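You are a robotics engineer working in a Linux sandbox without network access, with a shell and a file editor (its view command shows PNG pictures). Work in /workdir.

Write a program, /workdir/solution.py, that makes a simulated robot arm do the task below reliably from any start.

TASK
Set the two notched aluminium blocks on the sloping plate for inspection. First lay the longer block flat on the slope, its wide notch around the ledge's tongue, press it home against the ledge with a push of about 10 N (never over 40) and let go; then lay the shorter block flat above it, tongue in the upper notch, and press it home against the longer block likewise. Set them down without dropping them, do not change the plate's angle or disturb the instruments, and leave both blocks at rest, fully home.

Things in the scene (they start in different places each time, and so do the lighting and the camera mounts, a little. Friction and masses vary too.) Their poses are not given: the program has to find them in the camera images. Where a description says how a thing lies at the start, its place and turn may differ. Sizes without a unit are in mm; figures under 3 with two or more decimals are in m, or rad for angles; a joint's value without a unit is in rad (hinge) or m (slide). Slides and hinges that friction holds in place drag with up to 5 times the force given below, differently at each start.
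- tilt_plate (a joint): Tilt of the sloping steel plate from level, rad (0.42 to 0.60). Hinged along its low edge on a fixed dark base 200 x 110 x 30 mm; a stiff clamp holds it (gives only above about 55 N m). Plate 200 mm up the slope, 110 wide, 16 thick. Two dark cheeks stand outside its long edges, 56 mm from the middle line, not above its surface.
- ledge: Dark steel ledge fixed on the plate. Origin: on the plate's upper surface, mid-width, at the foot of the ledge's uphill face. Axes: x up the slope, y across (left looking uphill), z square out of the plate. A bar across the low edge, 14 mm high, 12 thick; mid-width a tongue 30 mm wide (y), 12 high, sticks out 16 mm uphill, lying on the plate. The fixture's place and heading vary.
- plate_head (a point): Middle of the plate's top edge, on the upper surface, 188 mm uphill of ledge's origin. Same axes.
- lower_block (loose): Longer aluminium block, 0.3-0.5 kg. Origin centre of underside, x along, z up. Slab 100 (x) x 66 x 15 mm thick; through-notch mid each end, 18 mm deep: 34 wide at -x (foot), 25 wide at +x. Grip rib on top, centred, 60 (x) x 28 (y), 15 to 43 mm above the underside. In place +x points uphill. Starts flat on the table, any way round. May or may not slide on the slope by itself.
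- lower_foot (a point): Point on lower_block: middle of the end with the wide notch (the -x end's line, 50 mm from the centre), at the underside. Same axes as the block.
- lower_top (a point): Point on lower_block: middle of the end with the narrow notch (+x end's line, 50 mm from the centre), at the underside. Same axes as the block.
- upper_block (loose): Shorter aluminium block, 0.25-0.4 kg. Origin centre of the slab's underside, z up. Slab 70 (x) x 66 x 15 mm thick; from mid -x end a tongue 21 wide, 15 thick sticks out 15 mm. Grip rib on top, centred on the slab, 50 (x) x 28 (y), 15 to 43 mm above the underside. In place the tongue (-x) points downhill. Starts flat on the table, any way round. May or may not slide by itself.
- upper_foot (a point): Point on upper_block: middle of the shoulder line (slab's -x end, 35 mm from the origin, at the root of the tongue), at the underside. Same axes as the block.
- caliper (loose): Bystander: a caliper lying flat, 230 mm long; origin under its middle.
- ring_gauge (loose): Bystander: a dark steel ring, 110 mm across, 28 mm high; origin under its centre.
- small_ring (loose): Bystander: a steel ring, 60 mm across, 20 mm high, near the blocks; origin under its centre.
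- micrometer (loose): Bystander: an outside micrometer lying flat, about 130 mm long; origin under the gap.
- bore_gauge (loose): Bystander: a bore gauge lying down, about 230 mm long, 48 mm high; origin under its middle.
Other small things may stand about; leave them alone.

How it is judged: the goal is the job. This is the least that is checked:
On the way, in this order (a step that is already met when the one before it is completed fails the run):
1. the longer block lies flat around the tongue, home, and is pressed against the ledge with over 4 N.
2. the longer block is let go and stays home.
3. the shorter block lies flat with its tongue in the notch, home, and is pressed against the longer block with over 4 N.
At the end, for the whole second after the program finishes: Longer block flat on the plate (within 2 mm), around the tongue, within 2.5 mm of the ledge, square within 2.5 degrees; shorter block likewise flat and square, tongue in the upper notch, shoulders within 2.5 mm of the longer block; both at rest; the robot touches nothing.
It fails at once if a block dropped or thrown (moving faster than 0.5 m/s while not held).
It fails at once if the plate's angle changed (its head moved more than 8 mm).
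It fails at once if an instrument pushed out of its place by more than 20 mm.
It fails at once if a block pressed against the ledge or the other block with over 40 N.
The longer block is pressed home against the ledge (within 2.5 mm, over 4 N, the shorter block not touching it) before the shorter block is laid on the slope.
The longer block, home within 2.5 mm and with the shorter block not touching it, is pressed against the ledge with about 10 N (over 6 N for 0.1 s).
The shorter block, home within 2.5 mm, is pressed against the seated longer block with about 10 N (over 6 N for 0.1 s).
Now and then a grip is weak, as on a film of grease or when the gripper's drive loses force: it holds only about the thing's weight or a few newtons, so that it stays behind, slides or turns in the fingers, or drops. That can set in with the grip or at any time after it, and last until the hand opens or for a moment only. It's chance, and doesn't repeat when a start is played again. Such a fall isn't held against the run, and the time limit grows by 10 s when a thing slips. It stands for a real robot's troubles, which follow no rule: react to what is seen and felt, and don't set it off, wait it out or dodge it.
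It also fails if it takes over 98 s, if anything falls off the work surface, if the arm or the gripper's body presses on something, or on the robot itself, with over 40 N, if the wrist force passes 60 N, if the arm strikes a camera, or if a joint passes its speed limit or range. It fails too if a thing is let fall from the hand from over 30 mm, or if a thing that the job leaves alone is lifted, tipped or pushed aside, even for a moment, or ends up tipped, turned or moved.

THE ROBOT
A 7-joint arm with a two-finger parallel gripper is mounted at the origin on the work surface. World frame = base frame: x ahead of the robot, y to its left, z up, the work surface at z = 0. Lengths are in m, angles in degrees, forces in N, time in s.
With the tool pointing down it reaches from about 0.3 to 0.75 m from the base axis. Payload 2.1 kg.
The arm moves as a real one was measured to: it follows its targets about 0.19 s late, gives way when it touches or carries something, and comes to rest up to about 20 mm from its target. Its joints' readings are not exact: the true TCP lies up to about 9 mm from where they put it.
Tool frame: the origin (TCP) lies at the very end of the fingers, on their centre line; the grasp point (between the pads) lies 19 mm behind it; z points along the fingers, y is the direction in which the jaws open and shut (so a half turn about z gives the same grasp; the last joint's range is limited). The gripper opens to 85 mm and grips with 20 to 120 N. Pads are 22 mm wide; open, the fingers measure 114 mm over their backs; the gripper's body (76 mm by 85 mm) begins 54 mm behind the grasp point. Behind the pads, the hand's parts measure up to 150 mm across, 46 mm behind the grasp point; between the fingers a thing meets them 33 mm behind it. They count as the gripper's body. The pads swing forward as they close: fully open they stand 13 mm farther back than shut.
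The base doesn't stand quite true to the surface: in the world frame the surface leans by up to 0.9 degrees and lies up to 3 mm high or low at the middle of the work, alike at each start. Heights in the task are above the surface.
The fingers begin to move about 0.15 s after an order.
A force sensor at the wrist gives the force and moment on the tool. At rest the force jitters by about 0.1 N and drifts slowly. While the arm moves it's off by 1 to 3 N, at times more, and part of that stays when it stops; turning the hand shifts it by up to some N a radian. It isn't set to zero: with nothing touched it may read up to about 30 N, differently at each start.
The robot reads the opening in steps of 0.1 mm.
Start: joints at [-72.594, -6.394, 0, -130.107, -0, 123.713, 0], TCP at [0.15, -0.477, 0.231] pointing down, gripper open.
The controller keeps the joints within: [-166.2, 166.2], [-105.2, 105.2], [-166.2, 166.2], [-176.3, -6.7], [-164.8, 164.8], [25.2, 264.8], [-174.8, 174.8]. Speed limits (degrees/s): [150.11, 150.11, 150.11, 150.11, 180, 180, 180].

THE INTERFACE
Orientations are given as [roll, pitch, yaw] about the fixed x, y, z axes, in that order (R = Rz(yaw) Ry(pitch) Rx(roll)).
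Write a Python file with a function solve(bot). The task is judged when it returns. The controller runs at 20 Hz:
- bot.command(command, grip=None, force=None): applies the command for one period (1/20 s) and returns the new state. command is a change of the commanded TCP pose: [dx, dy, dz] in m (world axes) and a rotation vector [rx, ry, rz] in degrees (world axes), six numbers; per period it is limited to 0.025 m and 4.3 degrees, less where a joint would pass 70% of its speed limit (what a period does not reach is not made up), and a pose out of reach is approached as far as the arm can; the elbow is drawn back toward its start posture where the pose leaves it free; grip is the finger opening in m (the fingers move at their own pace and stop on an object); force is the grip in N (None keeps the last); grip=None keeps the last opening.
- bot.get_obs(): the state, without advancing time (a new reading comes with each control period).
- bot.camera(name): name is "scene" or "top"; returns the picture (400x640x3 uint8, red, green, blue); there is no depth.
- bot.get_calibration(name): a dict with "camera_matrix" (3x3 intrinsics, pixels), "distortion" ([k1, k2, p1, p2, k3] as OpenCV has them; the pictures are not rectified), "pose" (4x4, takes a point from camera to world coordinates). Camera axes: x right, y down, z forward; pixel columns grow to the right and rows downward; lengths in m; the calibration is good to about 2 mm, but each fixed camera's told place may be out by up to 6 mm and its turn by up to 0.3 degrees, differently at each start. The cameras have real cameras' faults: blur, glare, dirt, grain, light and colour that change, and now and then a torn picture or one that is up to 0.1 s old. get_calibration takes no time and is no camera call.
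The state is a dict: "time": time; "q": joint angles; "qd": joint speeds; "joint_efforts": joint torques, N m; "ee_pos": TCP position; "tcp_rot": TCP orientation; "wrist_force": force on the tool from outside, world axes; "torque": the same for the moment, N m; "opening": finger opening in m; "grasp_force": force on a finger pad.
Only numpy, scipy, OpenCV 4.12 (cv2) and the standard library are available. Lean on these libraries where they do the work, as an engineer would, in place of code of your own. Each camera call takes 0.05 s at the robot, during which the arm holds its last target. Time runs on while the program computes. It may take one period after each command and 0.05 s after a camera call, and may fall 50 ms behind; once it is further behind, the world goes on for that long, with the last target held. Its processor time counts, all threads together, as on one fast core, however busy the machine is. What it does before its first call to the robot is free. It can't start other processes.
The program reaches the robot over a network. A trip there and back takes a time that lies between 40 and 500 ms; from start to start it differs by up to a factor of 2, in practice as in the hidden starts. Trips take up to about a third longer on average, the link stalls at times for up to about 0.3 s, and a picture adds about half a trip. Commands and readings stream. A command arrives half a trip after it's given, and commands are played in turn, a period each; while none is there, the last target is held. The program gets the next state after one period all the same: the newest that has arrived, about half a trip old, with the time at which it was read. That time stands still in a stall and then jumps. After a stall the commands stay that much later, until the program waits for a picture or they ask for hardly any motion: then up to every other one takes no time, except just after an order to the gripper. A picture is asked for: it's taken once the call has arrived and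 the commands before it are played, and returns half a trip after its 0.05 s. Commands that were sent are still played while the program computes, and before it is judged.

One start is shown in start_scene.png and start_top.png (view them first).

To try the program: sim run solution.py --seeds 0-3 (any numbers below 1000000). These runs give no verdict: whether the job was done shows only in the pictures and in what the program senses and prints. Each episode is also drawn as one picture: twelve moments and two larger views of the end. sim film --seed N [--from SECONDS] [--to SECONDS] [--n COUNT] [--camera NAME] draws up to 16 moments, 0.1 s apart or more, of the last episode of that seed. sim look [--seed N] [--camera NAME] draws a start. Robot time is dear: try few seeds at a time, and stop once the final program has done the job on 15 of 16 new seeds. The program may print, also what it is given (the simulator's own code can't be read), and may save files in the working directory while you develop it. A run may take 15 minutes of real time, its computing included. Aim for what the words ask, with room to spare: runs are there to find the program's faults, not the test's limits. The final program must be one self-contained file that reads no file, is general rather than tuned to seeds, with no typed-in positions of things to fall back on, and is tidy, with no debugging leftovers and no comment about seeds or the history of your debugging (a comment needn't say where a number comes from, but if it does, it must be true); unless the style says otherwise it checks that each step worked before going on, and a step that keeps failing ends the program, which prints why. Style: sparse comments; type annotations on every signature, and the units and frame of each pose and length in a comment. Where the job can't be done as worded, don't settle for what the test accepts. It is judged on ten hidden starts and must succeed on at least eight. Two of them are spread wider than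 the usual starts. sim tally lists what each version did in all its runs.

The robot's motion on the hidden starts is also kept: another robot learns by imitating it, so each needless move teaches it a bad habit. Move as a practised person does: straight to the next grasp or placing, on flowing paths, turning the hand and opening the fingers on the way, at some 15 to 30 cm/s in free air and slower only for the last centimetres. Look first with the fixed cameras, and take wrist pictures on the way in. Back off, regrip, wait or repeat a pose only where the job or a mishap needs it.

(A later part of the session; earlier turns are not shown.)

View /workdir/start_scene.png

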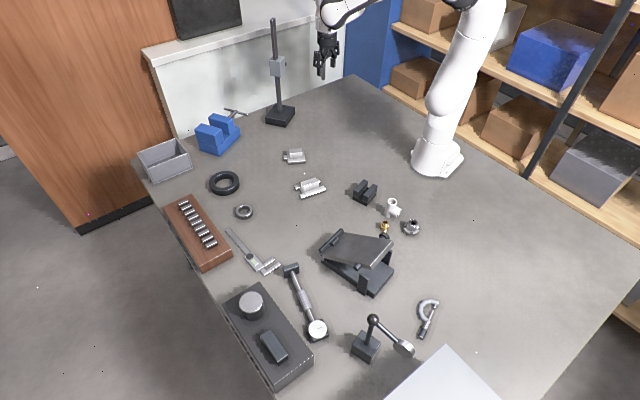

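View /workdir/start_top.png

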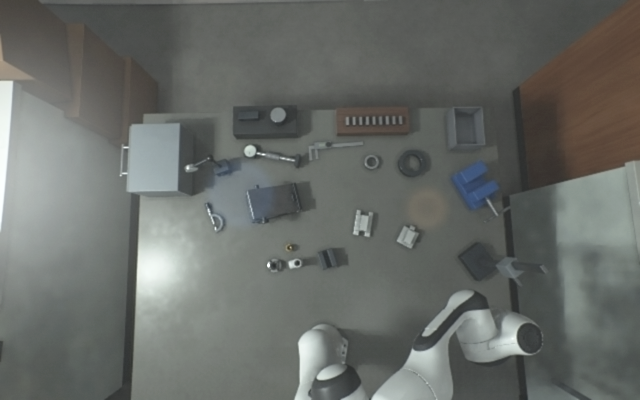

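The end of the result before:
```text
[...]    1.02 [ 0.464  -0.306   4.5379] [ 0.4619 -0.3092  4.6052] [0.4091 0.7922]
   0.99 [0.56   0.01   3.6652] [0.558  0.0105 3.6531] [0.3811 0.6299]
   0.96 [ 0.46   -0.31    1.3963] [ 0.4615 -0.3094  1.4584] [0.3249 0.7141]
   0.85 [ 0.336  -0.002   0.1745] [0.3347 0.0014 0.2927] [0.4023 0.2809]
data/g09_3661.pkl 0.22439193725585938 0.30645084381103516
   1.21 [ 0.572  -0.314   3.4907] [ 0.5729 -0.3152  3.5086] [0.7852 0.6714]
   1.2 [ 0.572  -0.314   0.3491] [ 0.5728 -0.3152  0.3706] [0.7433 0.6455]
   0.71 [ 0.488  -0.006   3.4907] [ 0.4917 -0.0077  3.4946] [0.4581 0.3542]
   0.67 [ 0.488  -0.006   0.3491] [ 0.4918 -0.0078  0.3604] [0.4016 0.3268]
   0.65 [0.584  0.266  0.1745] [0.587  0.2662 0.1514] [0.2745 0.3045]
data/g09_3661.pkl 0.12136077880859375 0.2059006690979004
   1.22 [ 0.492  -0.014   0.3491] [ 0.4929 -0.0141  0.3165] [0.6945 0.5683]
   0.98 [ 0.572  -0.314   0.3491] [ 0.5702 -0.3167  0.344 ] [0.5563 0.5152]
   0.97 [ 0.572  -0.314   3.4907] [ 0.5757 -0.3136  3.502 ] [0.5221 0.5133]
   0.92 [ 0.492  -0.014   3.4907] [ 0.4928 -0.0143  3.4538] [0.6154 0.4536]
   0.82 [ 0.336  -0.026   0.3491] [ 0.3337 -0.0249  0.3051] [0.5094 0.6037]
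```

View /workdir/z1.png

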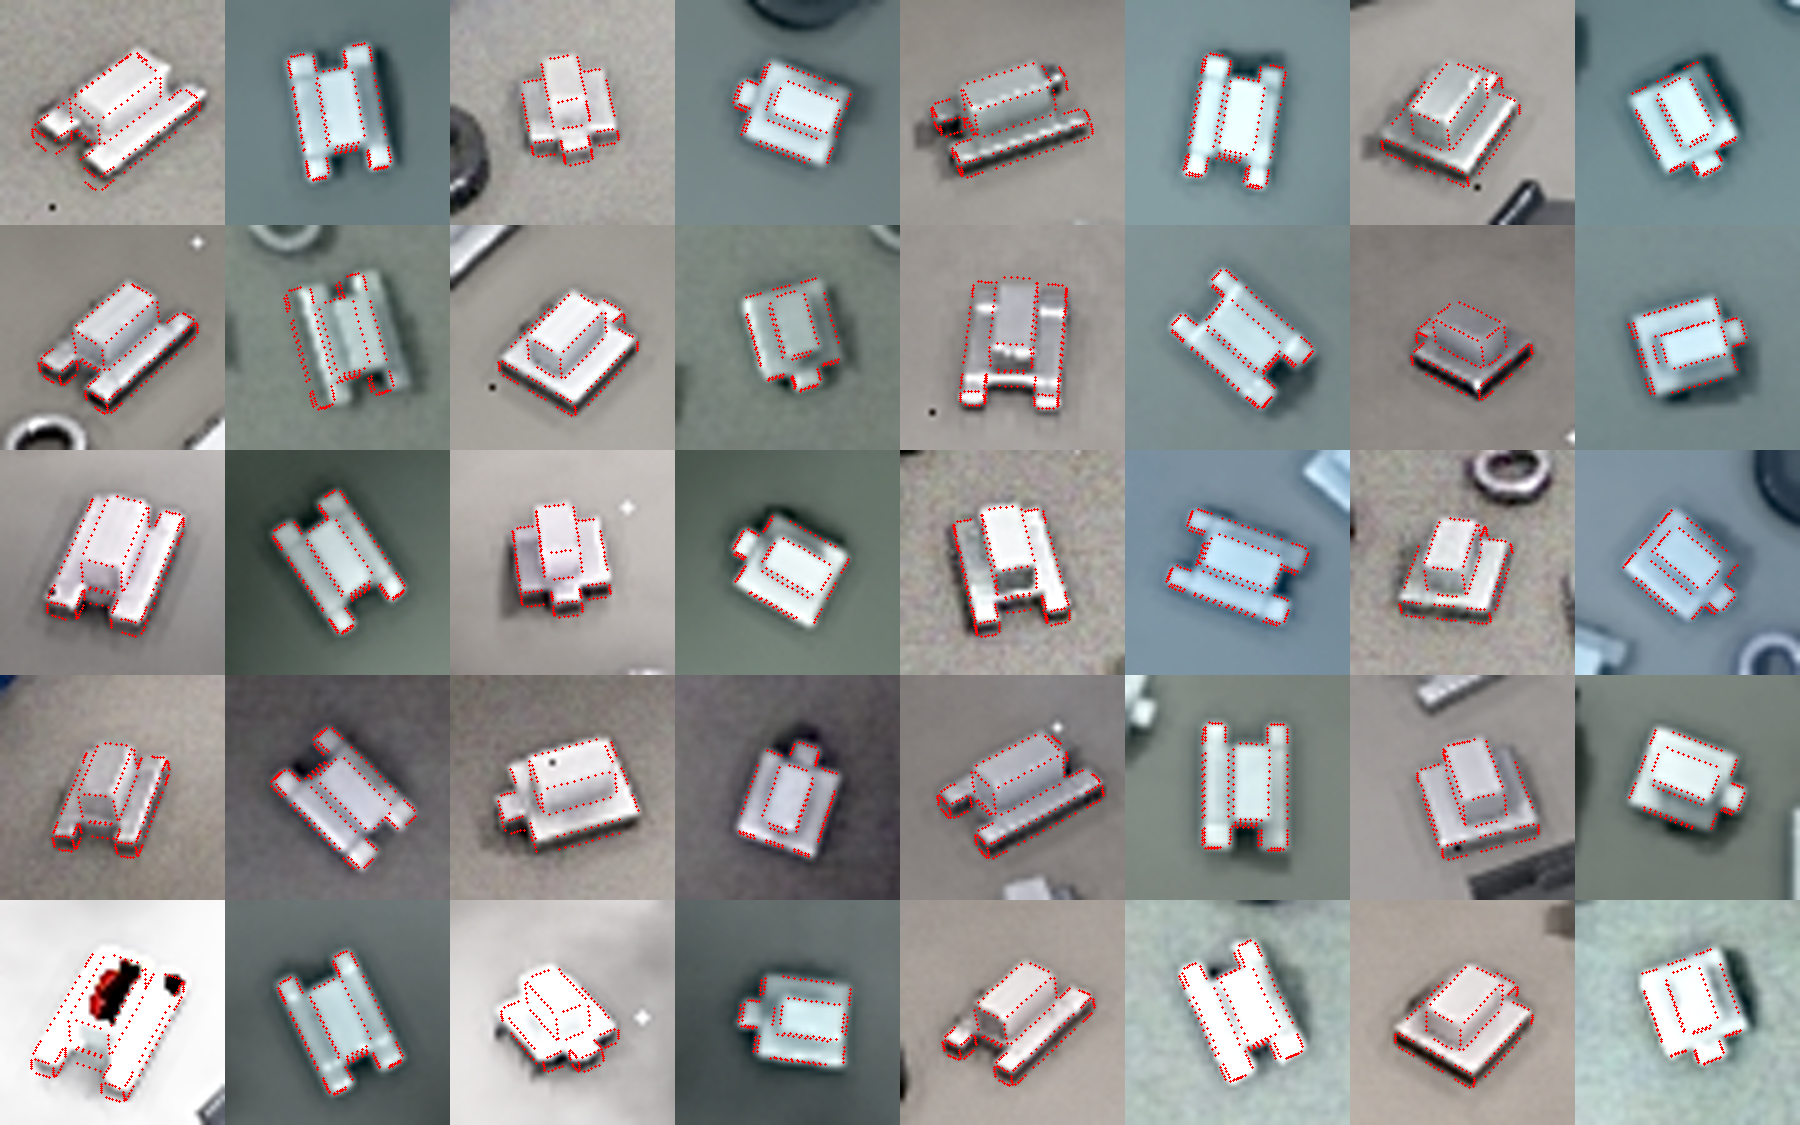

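```bash
cd /workdir; mkdir -p logs; cat > exp1.py <<'E'
import numpy as np, pickle
from scipy.spatial.transform import Rotation as Ro
def solve(bot):
    o=bot.get_obs(); L=[]
    S={'p':o['ee_pos'].copy(),'R':Ro.from_euler('xyz',o['tcp_rot'],degrees=True),'o':o}
    def step(p,R,tag,grip=None,force=None):
        c=np.r_[p-S['p'],(R*S['R'].inv()).as_rotvec(degrees=True)]
        o=bot.command(c,grip,force); S.update(p=p.copy(),R=R,o=o)
        L.append(dict(o,tp=p.copy(),tR=R.as_quat(),tag=tag))
    def move(p,R,T,tag,lin=False,**k):
        p0,R0=S['p'],S['R']; rv=(R*R0.inv()).as_rotvec(); n=int(T*20)
        for i in range(1,n+1):
            t=i/n; s=t if lin else t**3*(10-15*t+6*t*t)
            step(p0+s*(np.array(p)-p0),Ro.from_rotvec(s*rv)*R0,tag,**k)
    def hold(T,tag,**k): move(S['p'],S['R'],T,tag,**k)
    hold(0.5,'start')
    R=Ro.from_euler('xyz',[np.pi,0,4.003-np.pi]); P=np.array([0.545,-0.061,0.10])
    move(P,R,3.2,'go',grip=0.052); hold(1,'hold')
    for a in range(3):
        e=np.eye(3)[a]*0.02
        move(P+e,R,1,'r%d'%a,True);move(P-e,R,2,'r%d'%a,True);move(P,R,1,'r%d'%a,True)
    for a in range(3):
        e=np.eye(3)[a]*np.radians(5)
        move(P,Ro.from_rotvec(e)*R,.7,'q%d'%a,True);move(P,Ro.from_rotvec(-e)*R,1.4,'q%d'%a,True);move(P,R,.7,'q%d'%a,True)
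    hold(.5,'hold')
    b=np.zeros(6)
    def servo(p,R,tag,**k):
        o=S['o']; e=np.r_[p-o['ee_pos'],(R*Ro.from_euler('xyz',o['tcp_rot'],degrees=True).inv()).as_rotvec()]
        b[:]+=0.06*e*k.pop('m',1)
        step(p+b[:3],Ro.from_rotvec(b[3:])*R,tag,**k)
    for i in range(50): servo(P,R,'servo')
    f0=S['o']['wrist_force'].copy(); p=P.copy()
    for i in range(140):
        p[2]-=0.002 if p[2]>0.045 else 0.0007
        servo(p,R,'down',m=np.array([1,1,0,1,1,1]))
        if S['o']['wrist_force'][2]-f0[2]>10: break
    hold(0.7,'touch')
    move(S['p']+[0,0,0.02],S['R'],1.0,'up',True)
    hold(1.2,'close',grip=0.0,force=50)
    move(S['p']+[0,0,0.05],S['R'],1.0,'lift'); hold(1,'held')
    im=[bot.camera('scene'),bot.camera('top')]
    hold(.5,'held')
    pickle.dump((L,im),open('logs/exp1.pkl','wb'))
E
sim run exp1.py --seeds 3; python3 -c "import matplotlib; print(matplotlib.__version__)"
```

```text
seed 3: ran (40.68 s)
  peaks (forces smoothed over 0.04 s; joint_speed as a share of its limit): {'wrist_N': 12.05, 'joint_speed': 0.2}
seed 3 drawn, picture: /workdir/pics/film_11_3.png
1 run
Traceback (most recent call last):
  File "<string>", line 1, in <module>
    import matplotlib; print(matplotlib.__version__)
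    ^^^^^^^^^^^^^^^^^
ModuleNotFoundError: No module named 'matplotlib'
```

```bash
cd /workdir; cat > plot.py <<'E'
import numpy as np, cv2
COL=[(0,0,220),(0,160,0),(220,0,0),(0,160,220),(200,0,200),(150,150,0),(0,0,0)]
def plot(t,panels,fn,W=1700,H=210,tags=None):
    out=[]
    for name,Y in panels:
        Y=np.asarray(Y,float).reshape(len(t),-1); im=np.full((H,W,3),255,'u1')
        lo,hi=np.nanmin(Y),np.nanmax(Y); hi+=1e-9
        X=lambda x:60+(x-t[0])/(t[-1]-t[0])*(W-70); Yf=lambda y:H-12-(y-lo)/(hi-lo)*(H-24)
        st=10**np.floor(np.log10((hi-lo)/3)); st*= 5 if (hi-lo)/st>20 else 2 if (hi-lo)/st>8 else 1
        for y in np.arange(np.ceil(lo/st)*st,hi,st):
            cv2.line(im,(60,int(Yf(y))),(W,int(Yf(y))),(150,)*3 if abs(y)<1e-9 else (225,)*3); cv2.putText(im,'%.4g'%round(y,6),(2,int(Yf(y))+4),0,.4,(0,0,0))
        for x in np.arange(np.ceil(t[0]),t[-1],1):
            cv2.line(im,(int(X(x)),0),(int(X(x)),H),(225,)*3); cv2.putText(im,'%d'%x,(int(X(x)),H-2),0,.35,(0,0,0))
        if tags is not None:
            for i in range(1,len(t)):
                if tags[i]!=tags[i-1]:
                    cv2.line(im,(int(X(t[i])),0),(int(X(t[i])),H),(200,170,170))
                    if not out: cv2.putText(im,str(tags[i]),(int(X(t[i])),26+12*(i%4)),0,.4,(0,0,0))
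        for k in range(Y.shape[1]):
            ok=np.isfinite(Y[:,k])
            cv2.polylines(im,[np.int32(np.c_[X(t),Yf(Y[:,k])][ok]*16)],False,COL[k],1,cv2.LINE_AA,4)
        cv2.putText(im,name,(70,13),0,.5,(0,0,0)); im[-1]=0; out.append(im)
    cv2.imwrite(fn,np.vstack(out))
E
cat > a1.py <<'E'
import pickle
from plot import *
from scipy.spatial.transform import Rotation as Ro
L,im=pickle.load(open('logs/exp1.pkl','rb'))
g=lambda k:np.array([l[k] for l in L])
t=g('time');R=Ro.from_euler('xyz',g('tcp_rot'),degrees=True);tR=Ro.from_quat(g('tR'))
P=np.array([0.545,-0.061,0.10]); R0=tR[90]
print(np.diff(t).round(3)[:100])
plot(t,[('pos err mm',1e3*(g('ee_pos')-g('tp')).clip(-.03,.03)),('pos',1e3*np.c_[g('ee_pos')-P,g('tp')-P].clip(-.1,.03)),('rot',np.c_[(R*R0.inv()).as_rotvec(degrees=True),(tR*R0.inv()).as_rotvec(degrees=True)].clip(-7,7)),('F',g('wrist_force')-g('wrist_force')[0]),('M',g('torque')-g('torque')[0]),('open',np.c_[g('opening')*1e3,g('grasp_force')])],'z1.png',tags=g('tag'),H=260)
for l in L[::1]:
    if l['tag'] in('touch',) : print(l['time'],l['ee_pos'].round(4),l['tp'].round(4),l['wrist_force'].round(1))
E
python3 a1.py
```

View /workdir/z1.png

View /workdir/pics/film_11_3.png

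```text
[0.05  0.05  0.042 0.058 0.05  0.05  0.05  0.05  0.05  0.05  0.042 0.05
 0.058 0.05  0.05  0.042 0.05  0.058 0.05  0.05  0.05  0.05  0.042 0.05
 0.042 0.058 0.058 0.05  0.042 0.058 0.042 0.058 0.042 0.05  0.05  0.05
 0.042 0.058 0.058 0.05  0.042 0.058 0.042 0.058 0.042 0.058 0.042 0.058
 0.05  0.033 0.058 0.058 0.05  0.042 0.05  0.05  0.05  0.05  0.05  0.05
 0.05  0.058 0.042 0.058 0.042 0.058 0.042 0.05  0.058 0.05  0.05  0.042
 0.058 0.05  0.05  0.042 0.058 0.05  0.05  0.05  0.05  0.042 0.05  0.058
 0.042 0.05  0.05  0.058 0.05  0.05  0.042 0.058 0.05  0.05  0.033 0.067
 0.042 0.05  0.05  0.05 ]
33.45 [ 0.5471 -0.0613  0.0107] [ 0.5443 -0.0592 -0.0097] [ 0.5  0.2 10.7]
33.4917 [ 0.5472 -0.0613  0.0106] [ 0.5443 -0.0592 -0.0097] [ 0.2  0.3 11. ]
33.5333 [ 0.5472 -0.0613  0.0106] [ 0.5443 -0.0592 -0.0097] [ 0.3  0.2 11.4]
33.5833 [ 0.5473 -0.0613  0.0106] [ 0.5443 -0.0592 -0.0097] [ 0.3  0.3 11.7]
33.65 [ 0.5474 -0.0613  0.0106] [ 0.5443 -0.0592 -0.0097] [ 0.3  0.3 11.9]
33.6833 [ 0.5474 -0.0613  0.0106] [ 0.5443 -0.0592 -0.0097] [ 0.2  0.4 11.9]
33.7417 [ 0.5475 -0.0613  0.0106] [ 0.5443 -0.0592 -0.0097] [ 0.2  0.5 11.9]
33.7917 [ 0.5475 -0.0613  0.0106] [ 0.5443 -0.0592 -0.0097] [ 0.2  0.3 11.8]
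33.85 [ 0.5474 -0.0613  0.0106] [ 0.5443 -0.0592 -0.0097] [ 0.   0.5 11.9]
33.9 [ 0.5475 -0.0613  0.0106] [ 0.5443 -0.0592 -0.0097] [ 0.2  0.4 11.9]
33.9333 [ 0.5475 -0.0613  0.0106] [ 0.5443 -0.0592 -0.0097] [ 0.1  0.4 12. ]
34.0 [ 0.5475 -0.0613  0.0106] [ 0.5443 -0.0592 -0.0097] [ 0.1  0.3 11.9]
34.0417 [ 0.5475 -0.0613  0.0106] [ 0.5443 -0.0592 -0.0097] [ 0.1  0.3 11.9]
34.0917 [ 0.5474 -0.0613  0.0106] [ 0.5443 -0.0592 -0.0097] [ 0.   0.3 11.9]
```

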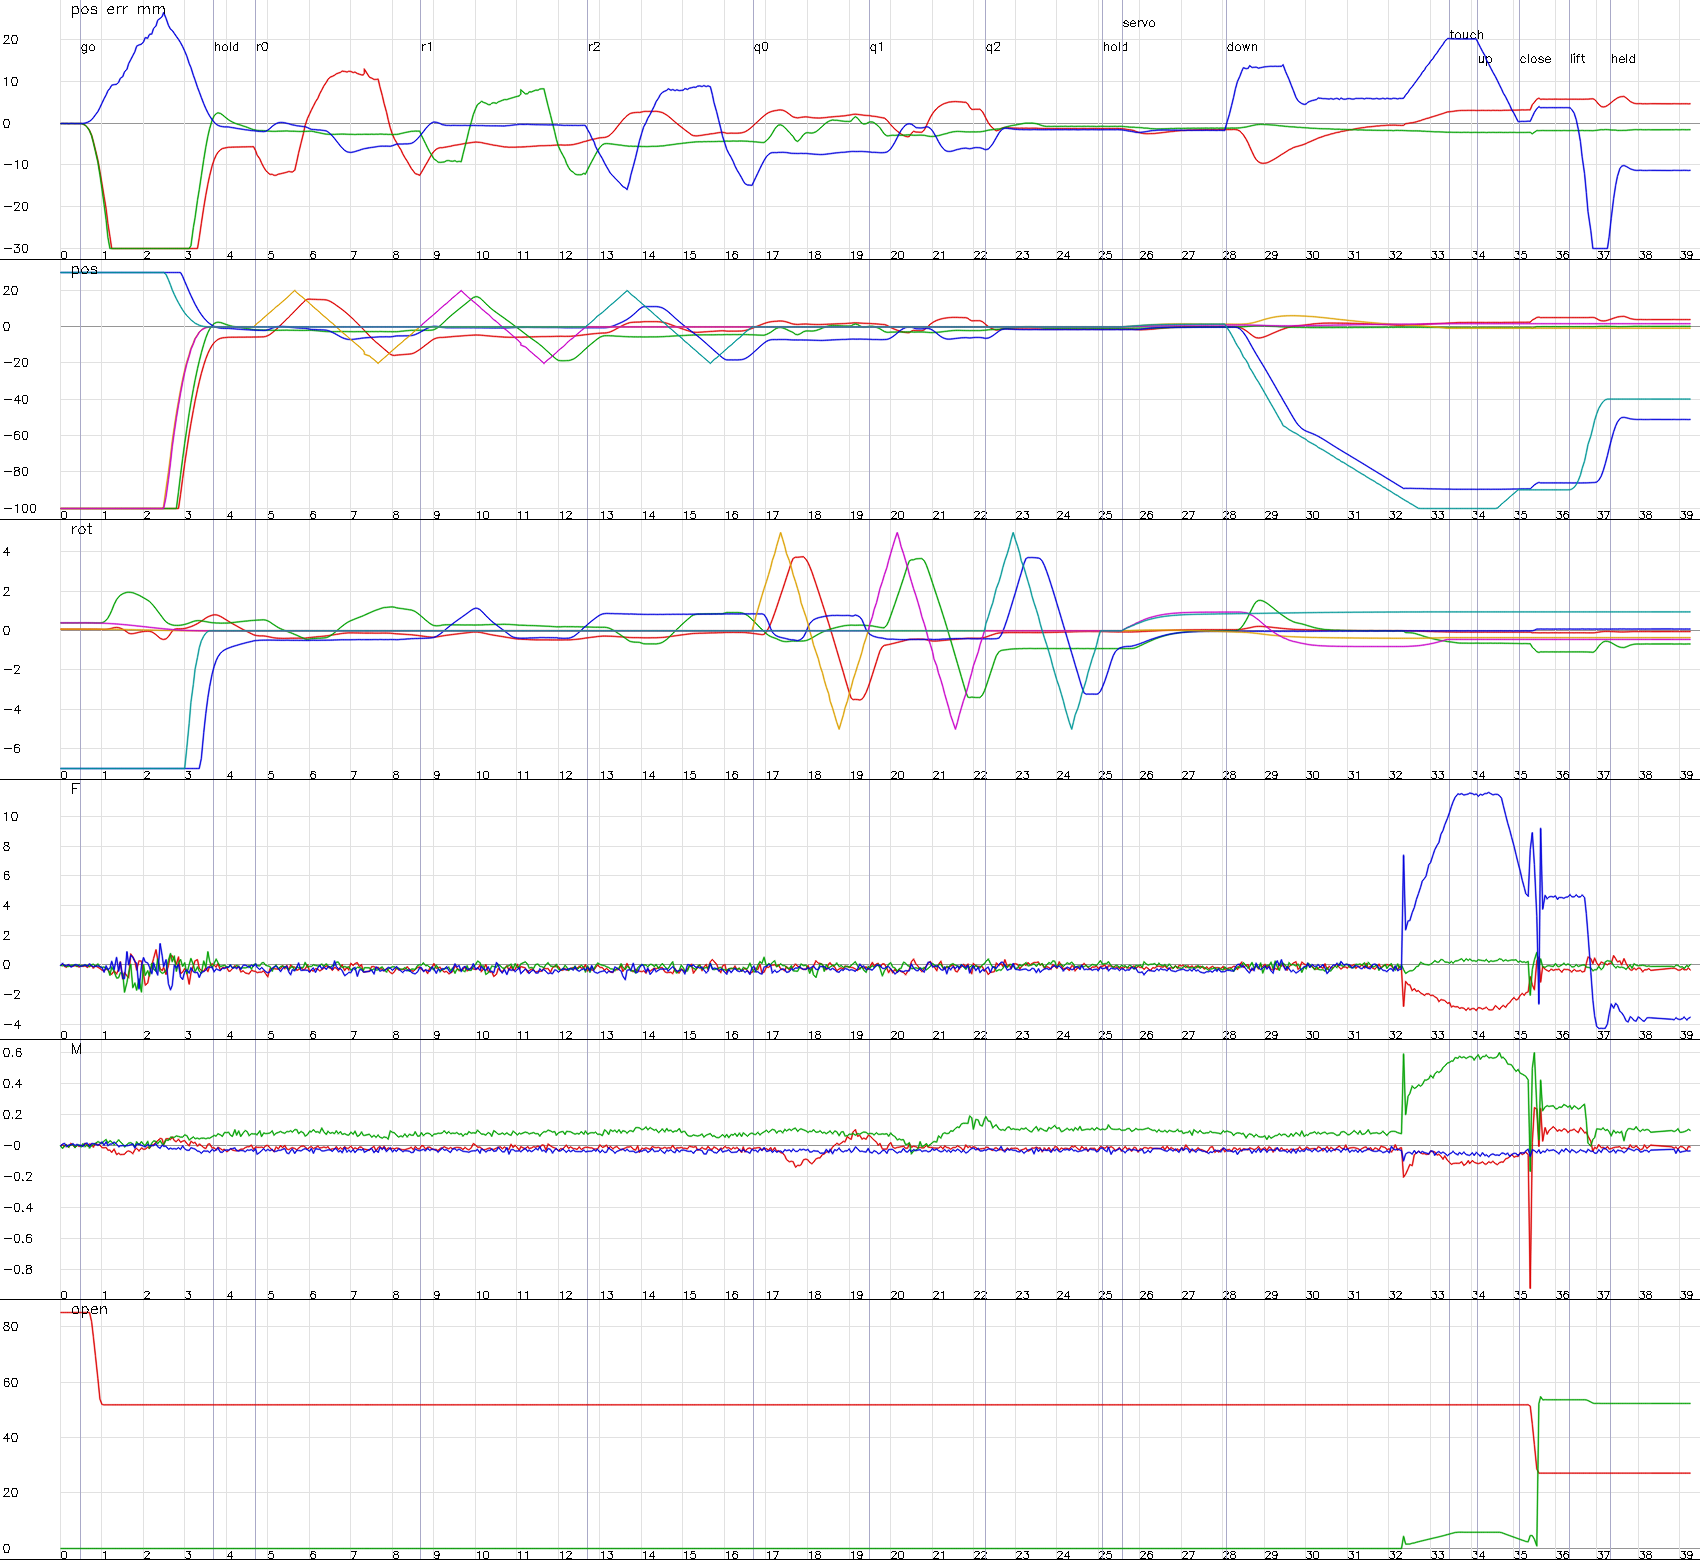

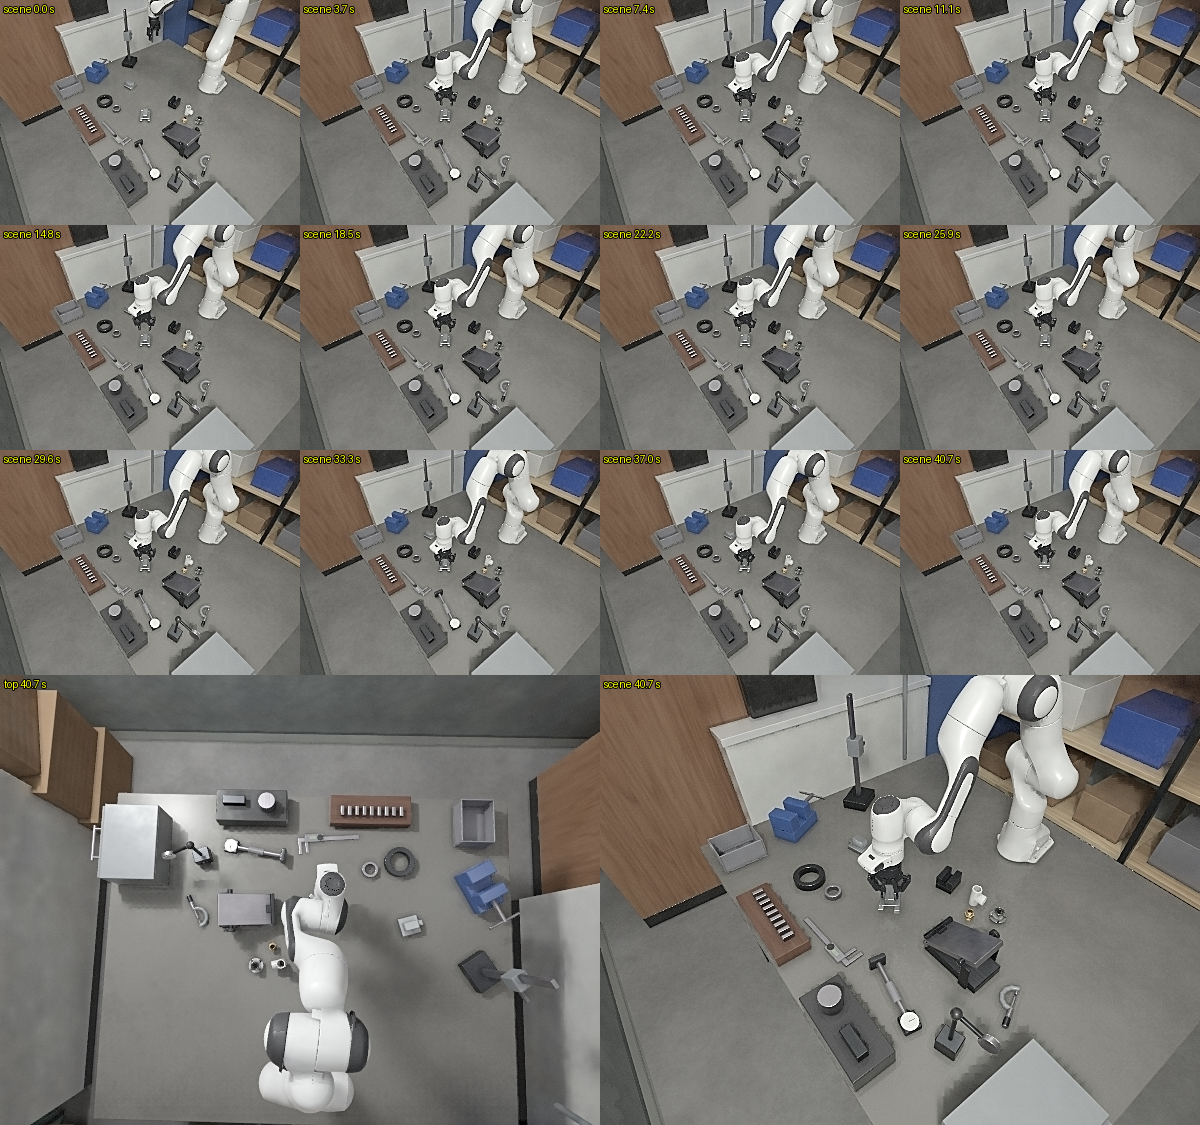

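```bash
cd /workdir; which gcc cc clang g++; python3 -c "import numba" ; cat > kin.py <<'E'
import numpy as np
from scipy.spatial.transform import Rotation as Ro
DH=[(0,.333,0),(0,0,-1),(0,.316,1),(.0825,0,1),(-.0825,.384,-1),(0,0,1),(.088,0,1)]
def fk(q,tool=0.107):
    T=np.eye(4); O=[];Z=[]
    for (a,d,al),th in zip(DH,q):
        ca,sa=(1,0) if al==0 else (0,al); c,s=np.cos(th),np.sin(th)
        T=T@np.array([[c,-s,0,a],[s*ca,c*ca,-sa,-d*sa],[s*sa,c*sa,ca,d*ca],[0,0,0,1]])
        O.append(T[:3,3]);Z.append(T[:3,2])
    T=T.copy();T[:3,3]+=tool*T[:3,2]; O=np.array(O);Z=np.array(Z)
    return T,np.vstack([np.cross(Z,T[:3,3]-O).T,Z.T])
E
cat > a2.py <<'E'
import pickle
from plot import *
from kin import *
np.set_printoptions(precision=4,suppress=True,linewidth=200)
L,im=pickle.load(open('logs/exp1.pkl','rb'))
g=lambda k:np.array([l[k] for l in L])
t=g('time');q=np.radians(g('q'))
for i in (0,50,200,400,660):
    T,J=fk(q[i]); R=Ro.from_euler('xyz',L[i]['tcp_rot'],degrees=True).as_matrix()
    print(T[:3,:3].T@(L[i]['ee_pos']-T[:3,3]),Ro.from_matrix(T[:3,:3].T@R).as_rotvec(degrees=True),g('q')[i])
i=t>4
plot(t[i],[('q1357',(g('q')-g('q')[90])[i][:,[0,2,4,6]]),('q246',(g('q')-g('q')[90])[i][:,[1,3,5]]),('tau1357',(g('joint_efforts')-g('joint_efforts')[90])[i][:,[0,2,4,6]]),('tau246',(g('joint_efforts')-g('joint_efforts')[90])[i][:,[1,3,5]].clip(-3,3))],'z1.png',tags=g('tag')[i],H=300)
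E
python3 a2.py
```

View /workdir/z1.png

```text
[-0.     -0.      0.1734] [ 0. -0. -0.] [ -72.5931   -6.0119    0.0004 -130.0681    0.0014  123.7183    0.0007]
[ 0.     -0.      0.1734] [0. 0. 0.] [ -45.9618   -9.3161   14.177  -144.8852    2.5528  135.2889  -30.3957]
[ 0.     -0.      0.1734] [0. 0. 0.] [  -7.7852   12.3078    3.1224 -128.2094   -1.1753  140.2057  -54.3311]
[ 0.     -0.      0.1734] [0. 0. 0.] [  -5.9977   13.9715   -0.4489 -126.6325   -0.9997  139.9123  -54.5934]
[ 0.     -0.      0.1734] [0. 0. 0.] [  -6.2103   23.9925   -0.1715 -127.3756    0.1597  151.7437  -55.8556]
which: no gcc in (/usr/local/sbin:/usr/local/bin:/usr/sbin:/usr/bin:/sbin:/bin)
which: no cc in (/usr/local/sbin:/usr/local/bin:/usr/sbin:/usr/bin:/sbin:/bin)
which: no clang in (/usr/local/sbin:/usr/local/bin:/usr/sbin:/usr/bin:/sbin:/bin)
which: no g++ in (/usr/local/sbin:/usr/local/bin:/usr/sbin:/usr/bin:/sbin:/bin)
Traceback (most recent call last):
  File "<string>", line 1, in <module>
    import numba
ModuleNotFoundError: No module named 'numba'
```

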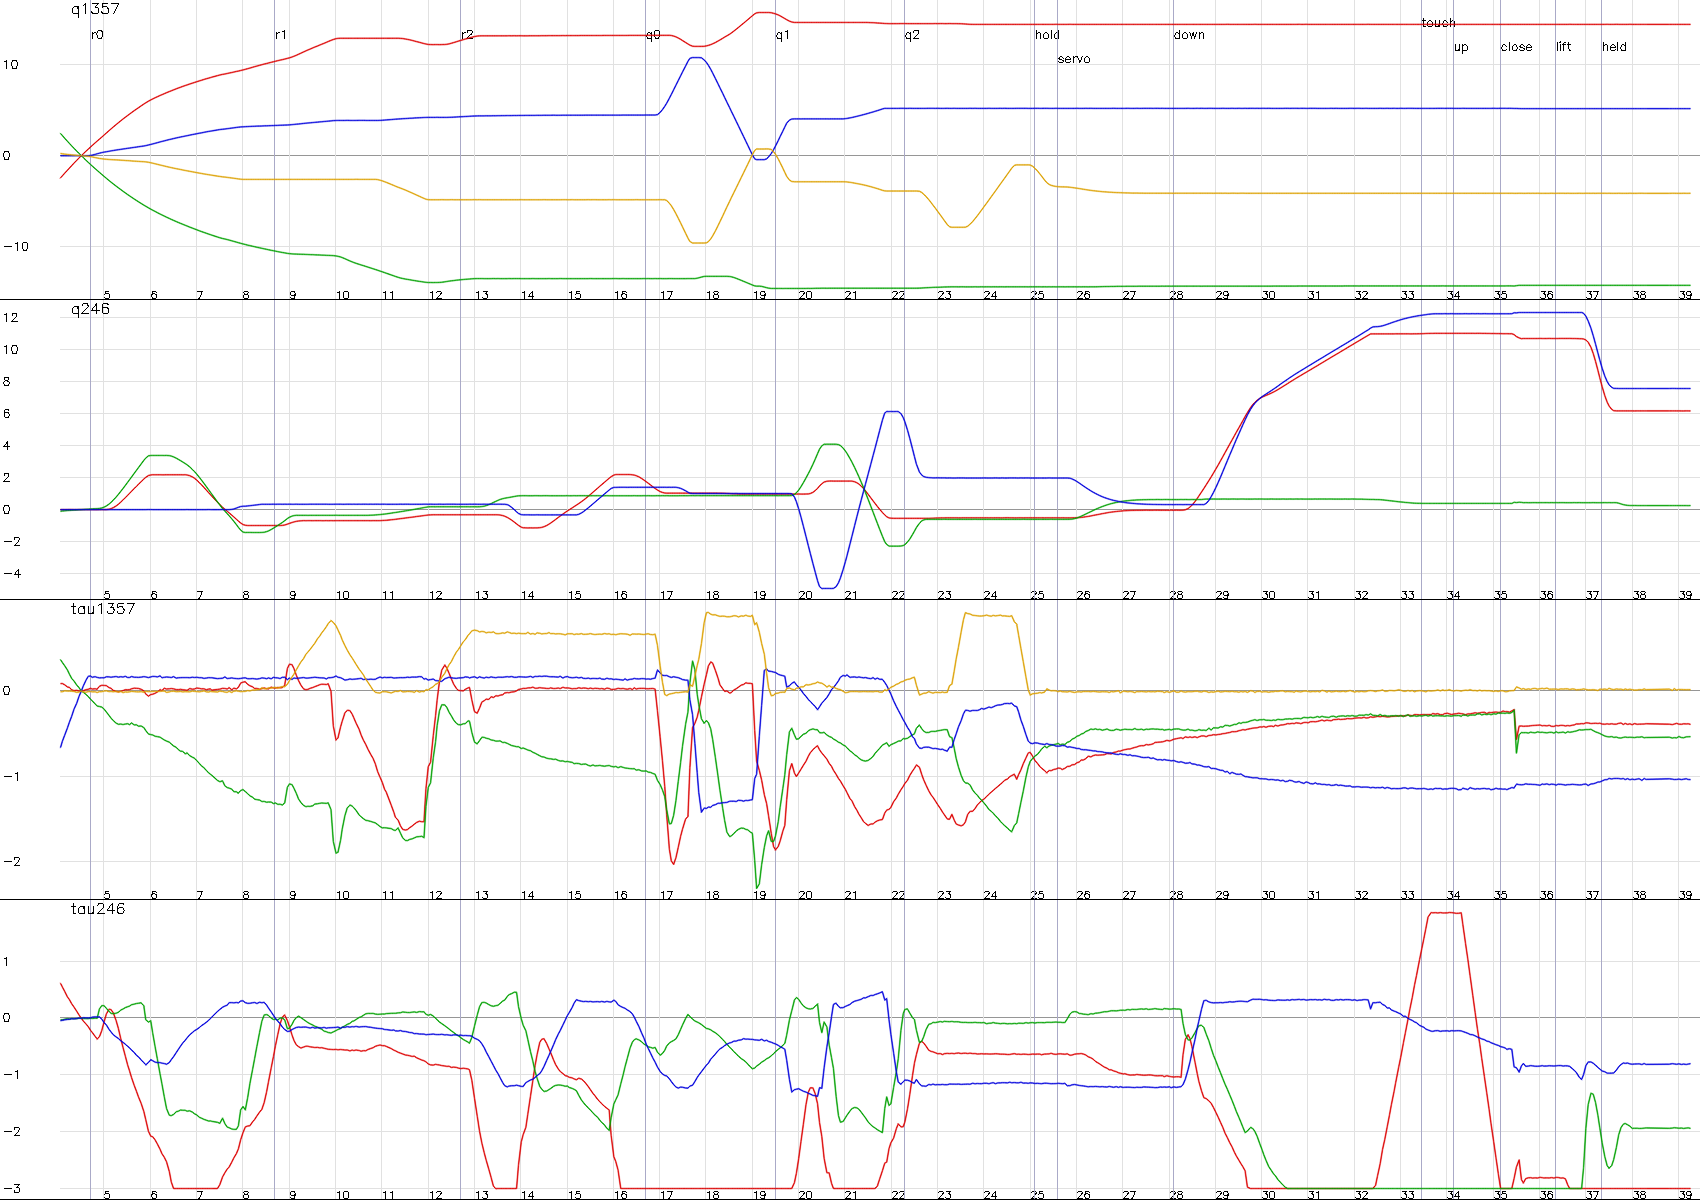

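```bash
cd /workdir; cat > a3.py <<'E'
import pickle
from plot import *
from kin import *
from scipy.optimize import least_squares
np.set_printoptions(precision=3,suppress=True,linewidth=200)
L,im=pickle.load(open('logs/exp1.pkl','rb'))
g=lambda k:np.array([l[k] for l in L])
t=g('time');q=np.radians(g('q'));qv=np.radians(g('qd'));tau=g('joint_efforts');tp=g('tp');tR=Ro.from_quat(g('tR')).as_matrix()
TOOL=.2804
def gravreg(q):
    T=np.eye(4);F=[]
    for (a,d,al),th in zip(DH,q):
        ca,sa=(1,0) if al==0 else (0,al); c,s=np.cos(th),np.sin(th)
        T=T@np.array([[c,-s,0,a],[s*ca,c*ca,-sa,-d*sa],[s*sa,c*sa,ca,d*ca],[0,0,0,1]]);F.append(T)
    A=np.zeros((7,7,3))
    for k in range(7):
        for j in range(k+1):
            A[j,k]=np.cross(F[j][:3,2],F[k][:3,:3].T)[:,2]
    return A.reshape(7,-1)
G=np.array([gravreg(x) for x in q]); JJ=np.array([fk(x,TOOL)[1] for x in q]); JF=np.array([fk(x,.107)[1] for x in q])
def targets(al,dq2):
    qd=q[0].copy();out=[]
    T0=fk(qd,TOOL)[0]; qd[1]+=dq2; T1=fk(qd,TOOL)[0]
    dp=T1[:3,3]-T0[:3,3]; dR=T1[:3,:3]@T0[:3,:3].T
    for p,R in zip(tp,tR):
        for it in range(2):
            T,J=fk(qd,TOOL);Ji=np.linalg.pinv(J)
            qd=qd+Ji@np.r_[p+dp-T[:3,3],Ro.from_matrix(R@tR[0].T@dR@tR[0]@T[:3,:3].T).as_rotvec()]
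            if it==0: qd+=(np.eye(7)-Ji@J)[:,2]*(-al*qd[2])
        out.append(qd)
    return np.array(out)
if __name__=='__main__':
  tt=t[0]+0.05*np.arange(len(t)); print((t-tt)[::40])
  for dq2 in (0,np.radians(-.38)):
   for al in (.03,.04,.05,.06):
    QD=targets(al,dq2)
    for delay in (.1,.15,.2,.25):
      for nm,JX in (('tcp',JJ),('fl',JF)):
        qd=np.array([np.interp(t-delay,tt,QD[:,j]) for j in range(7)]).T; e=qd-q
        dg=lambda v:v[:,:,None]*np.eye(7)
        cart=lambda v:(JX.transpose(0,2,1)*np.einsum('nij,nj->ni',JX,v)[:,None]).reshape(-1,7,2,3).sum(3)
        A=np.concatenate([dg(e),cart(e),-dg(qv),-cart(qv),G],2)[:700]
        x,*_=np.linalg.lstsq(A.reshape(-1,A.shape[2]),tau[:700].ravel(),rcond=1e-6)
        r=tau[:700]-A@x
        if r.std()<.3: print(round(dq2,3),al,delay,nm,r.std().round(3),x[:18].round(1))
E
python3 a3.py | sort -k5 -n | head -20
```

```text
[ 0.     0.     0.     0.    -0.008  0.    -0.008  0.     0.     0.    -0.008 -0.017 -0.008  0.     0.     0.     0.     0.     0.    -0.008]
-0.007 0.04 0.2 fl 0.129 [ 27.5  33.3  51.6  22.7  38.4  25.1  13.  373.6  11.4   3.8   7.7   4.4   4.4   4.9   2.2   1.7  30.3   1.2]
-0.007 0.04 0.25 fl 0.137 [ 26.   34.   53.5  22.2  39.5  25.7  13.5 381.3  11.3   2.2   6.6   1.6   3.    3.5   1.2   1.3  13.4   0.5]
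-0.007 0.05 0.2 fl 0.158 [ 11.9  33.1  26.4  23.4  25.7  24.5  10.5 375.7  13.3   3.3   8.2   3.6   4.8   1.7   2.1   1.2  27.    1.4]
-0.007 0.05 0.25 fl 0.167 [ 10.7  33.9  26.2  23.1  26.7  24.9  10.7 381.7  13.4   2.1   7.1   1.2   3.4   1.    1.2   0.7  10.7   0.7]
-0.007 0.06 0.2 fl 0.177 [  7.7  32.6  17.6  23.8  19.2  24.2   9.  377.   14.4   2.8   7.9   2.6   4.9   0.1   2.1   0.8  27.1   1.6]
-0.007 0.04 0.15 fl 0.185 [ 27.7  33.5  47.1  21.2  35.3  24.   12.4 345.7  10.1   5.1   8.7   6.6   4.8   5.2   2.6   1.9  43.6   1.6]
-0.007 0.06 0.25 fl 0.185 [  6.8  33.4  17.4  23.6  20.   24.6   9.  382.6  14.6   1.7   6.9   0.4   3.5  -0.4   1.2   0.4  10.8   0.9]
-0.007 0.05 0.15 fl 0.201 [ 13.   33.1  25.4  21.7  24.   23.5  10.5 350.   11.7   4.5   9.    5.9   5.4   2.    2.6   1.5  39.8   1.9]
-0.007 0.03 0.2 fl 0.215 [  5.4  29.1  -5.6  22.5  36.3  25.   12.6 391.3  13.2  -4.4   5.4  -9.6   2.9   4.1   2.5   1.4  47.8   1.5]
-0.007 0.06 0.15 fl 0.215 [  8.8  32.5  17.1  21.9  18.1  23.3   9.3 351.8  12.7   3.9   8.7   4.8   5.5   0.2   2.6   1.2  39.9   2. ]
0 0.04 0.2 fl 0.215 [  9.9  40.   58.6  23.   38.5  25.8  13.8 329.    7.9   1.3   8.4   5.3   4.1   4.8   2.    1.   26.5   1. ]
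0 0.04 0.25 fl 0.22 [  8.4  41.1  60.5  22.5  39.2  26.3  15.  334.5   7.7   0.6   7.    2.3   2.8   3.3   1.    0.8  11.7   0.4]
-0.007 0.03 0.25 fl 0.221 [  5.9  29.   -4.4  22.3  35.8  25.4  13.2 400.1  13.5  -5.    4.2 -10.2   1.7   2.5   1.6   1.   30.7   0.8]
0 0.05 0.2 fl 0.223 [  3.7  39.6  31.4  24.4  26.7  24.7  11.7 329.3  10.8   1.8   9.3   3.7   4.7   1.9   1.9   0.8  23.1   1.3]
-0.007 0.04 0.2 tcp 0.224 [ 31.2  53.3  50.4  29.1  42.4  24.7  16.6 259.9   4.9   4.4   9.5   4.4   6.    5.8   1.6   2.3  20.3   0.4]
-0.007 0.04 0.25 tcp 0.229 [ 29.8  54.6  52.3  29.2  42.9  24.8  17.2 263.8   4.7   2.7   7.4   2.1   4.5   4.1   0.5   1.7   8.3   0. ]
0 0.05 0.25 fl 0.229 [  2.7  40.9  31.4  24.1  27.5  25.1  12.2 333.3  10.9   1.1   7.9   1.3   3.2   1.1   1.    0.4   8.8   0.7]
0 0.06 0.2 fl 0.234 [  2.3  39.3  21.6  25.1  20.1  24.2  10.  328.8  12.3   1.7   9.2   2.6   4.9   0.2   1.9   0.5  22.6   1.5]
0 0.06 0.25 fl 0.24 [  1.5  40.6  21.5  24.9  20.7  24.5  10.2 332.3  12.5   1.    7.9   0.5   3.4  -0.4   0.9   0.1   8.3   0.8]
```

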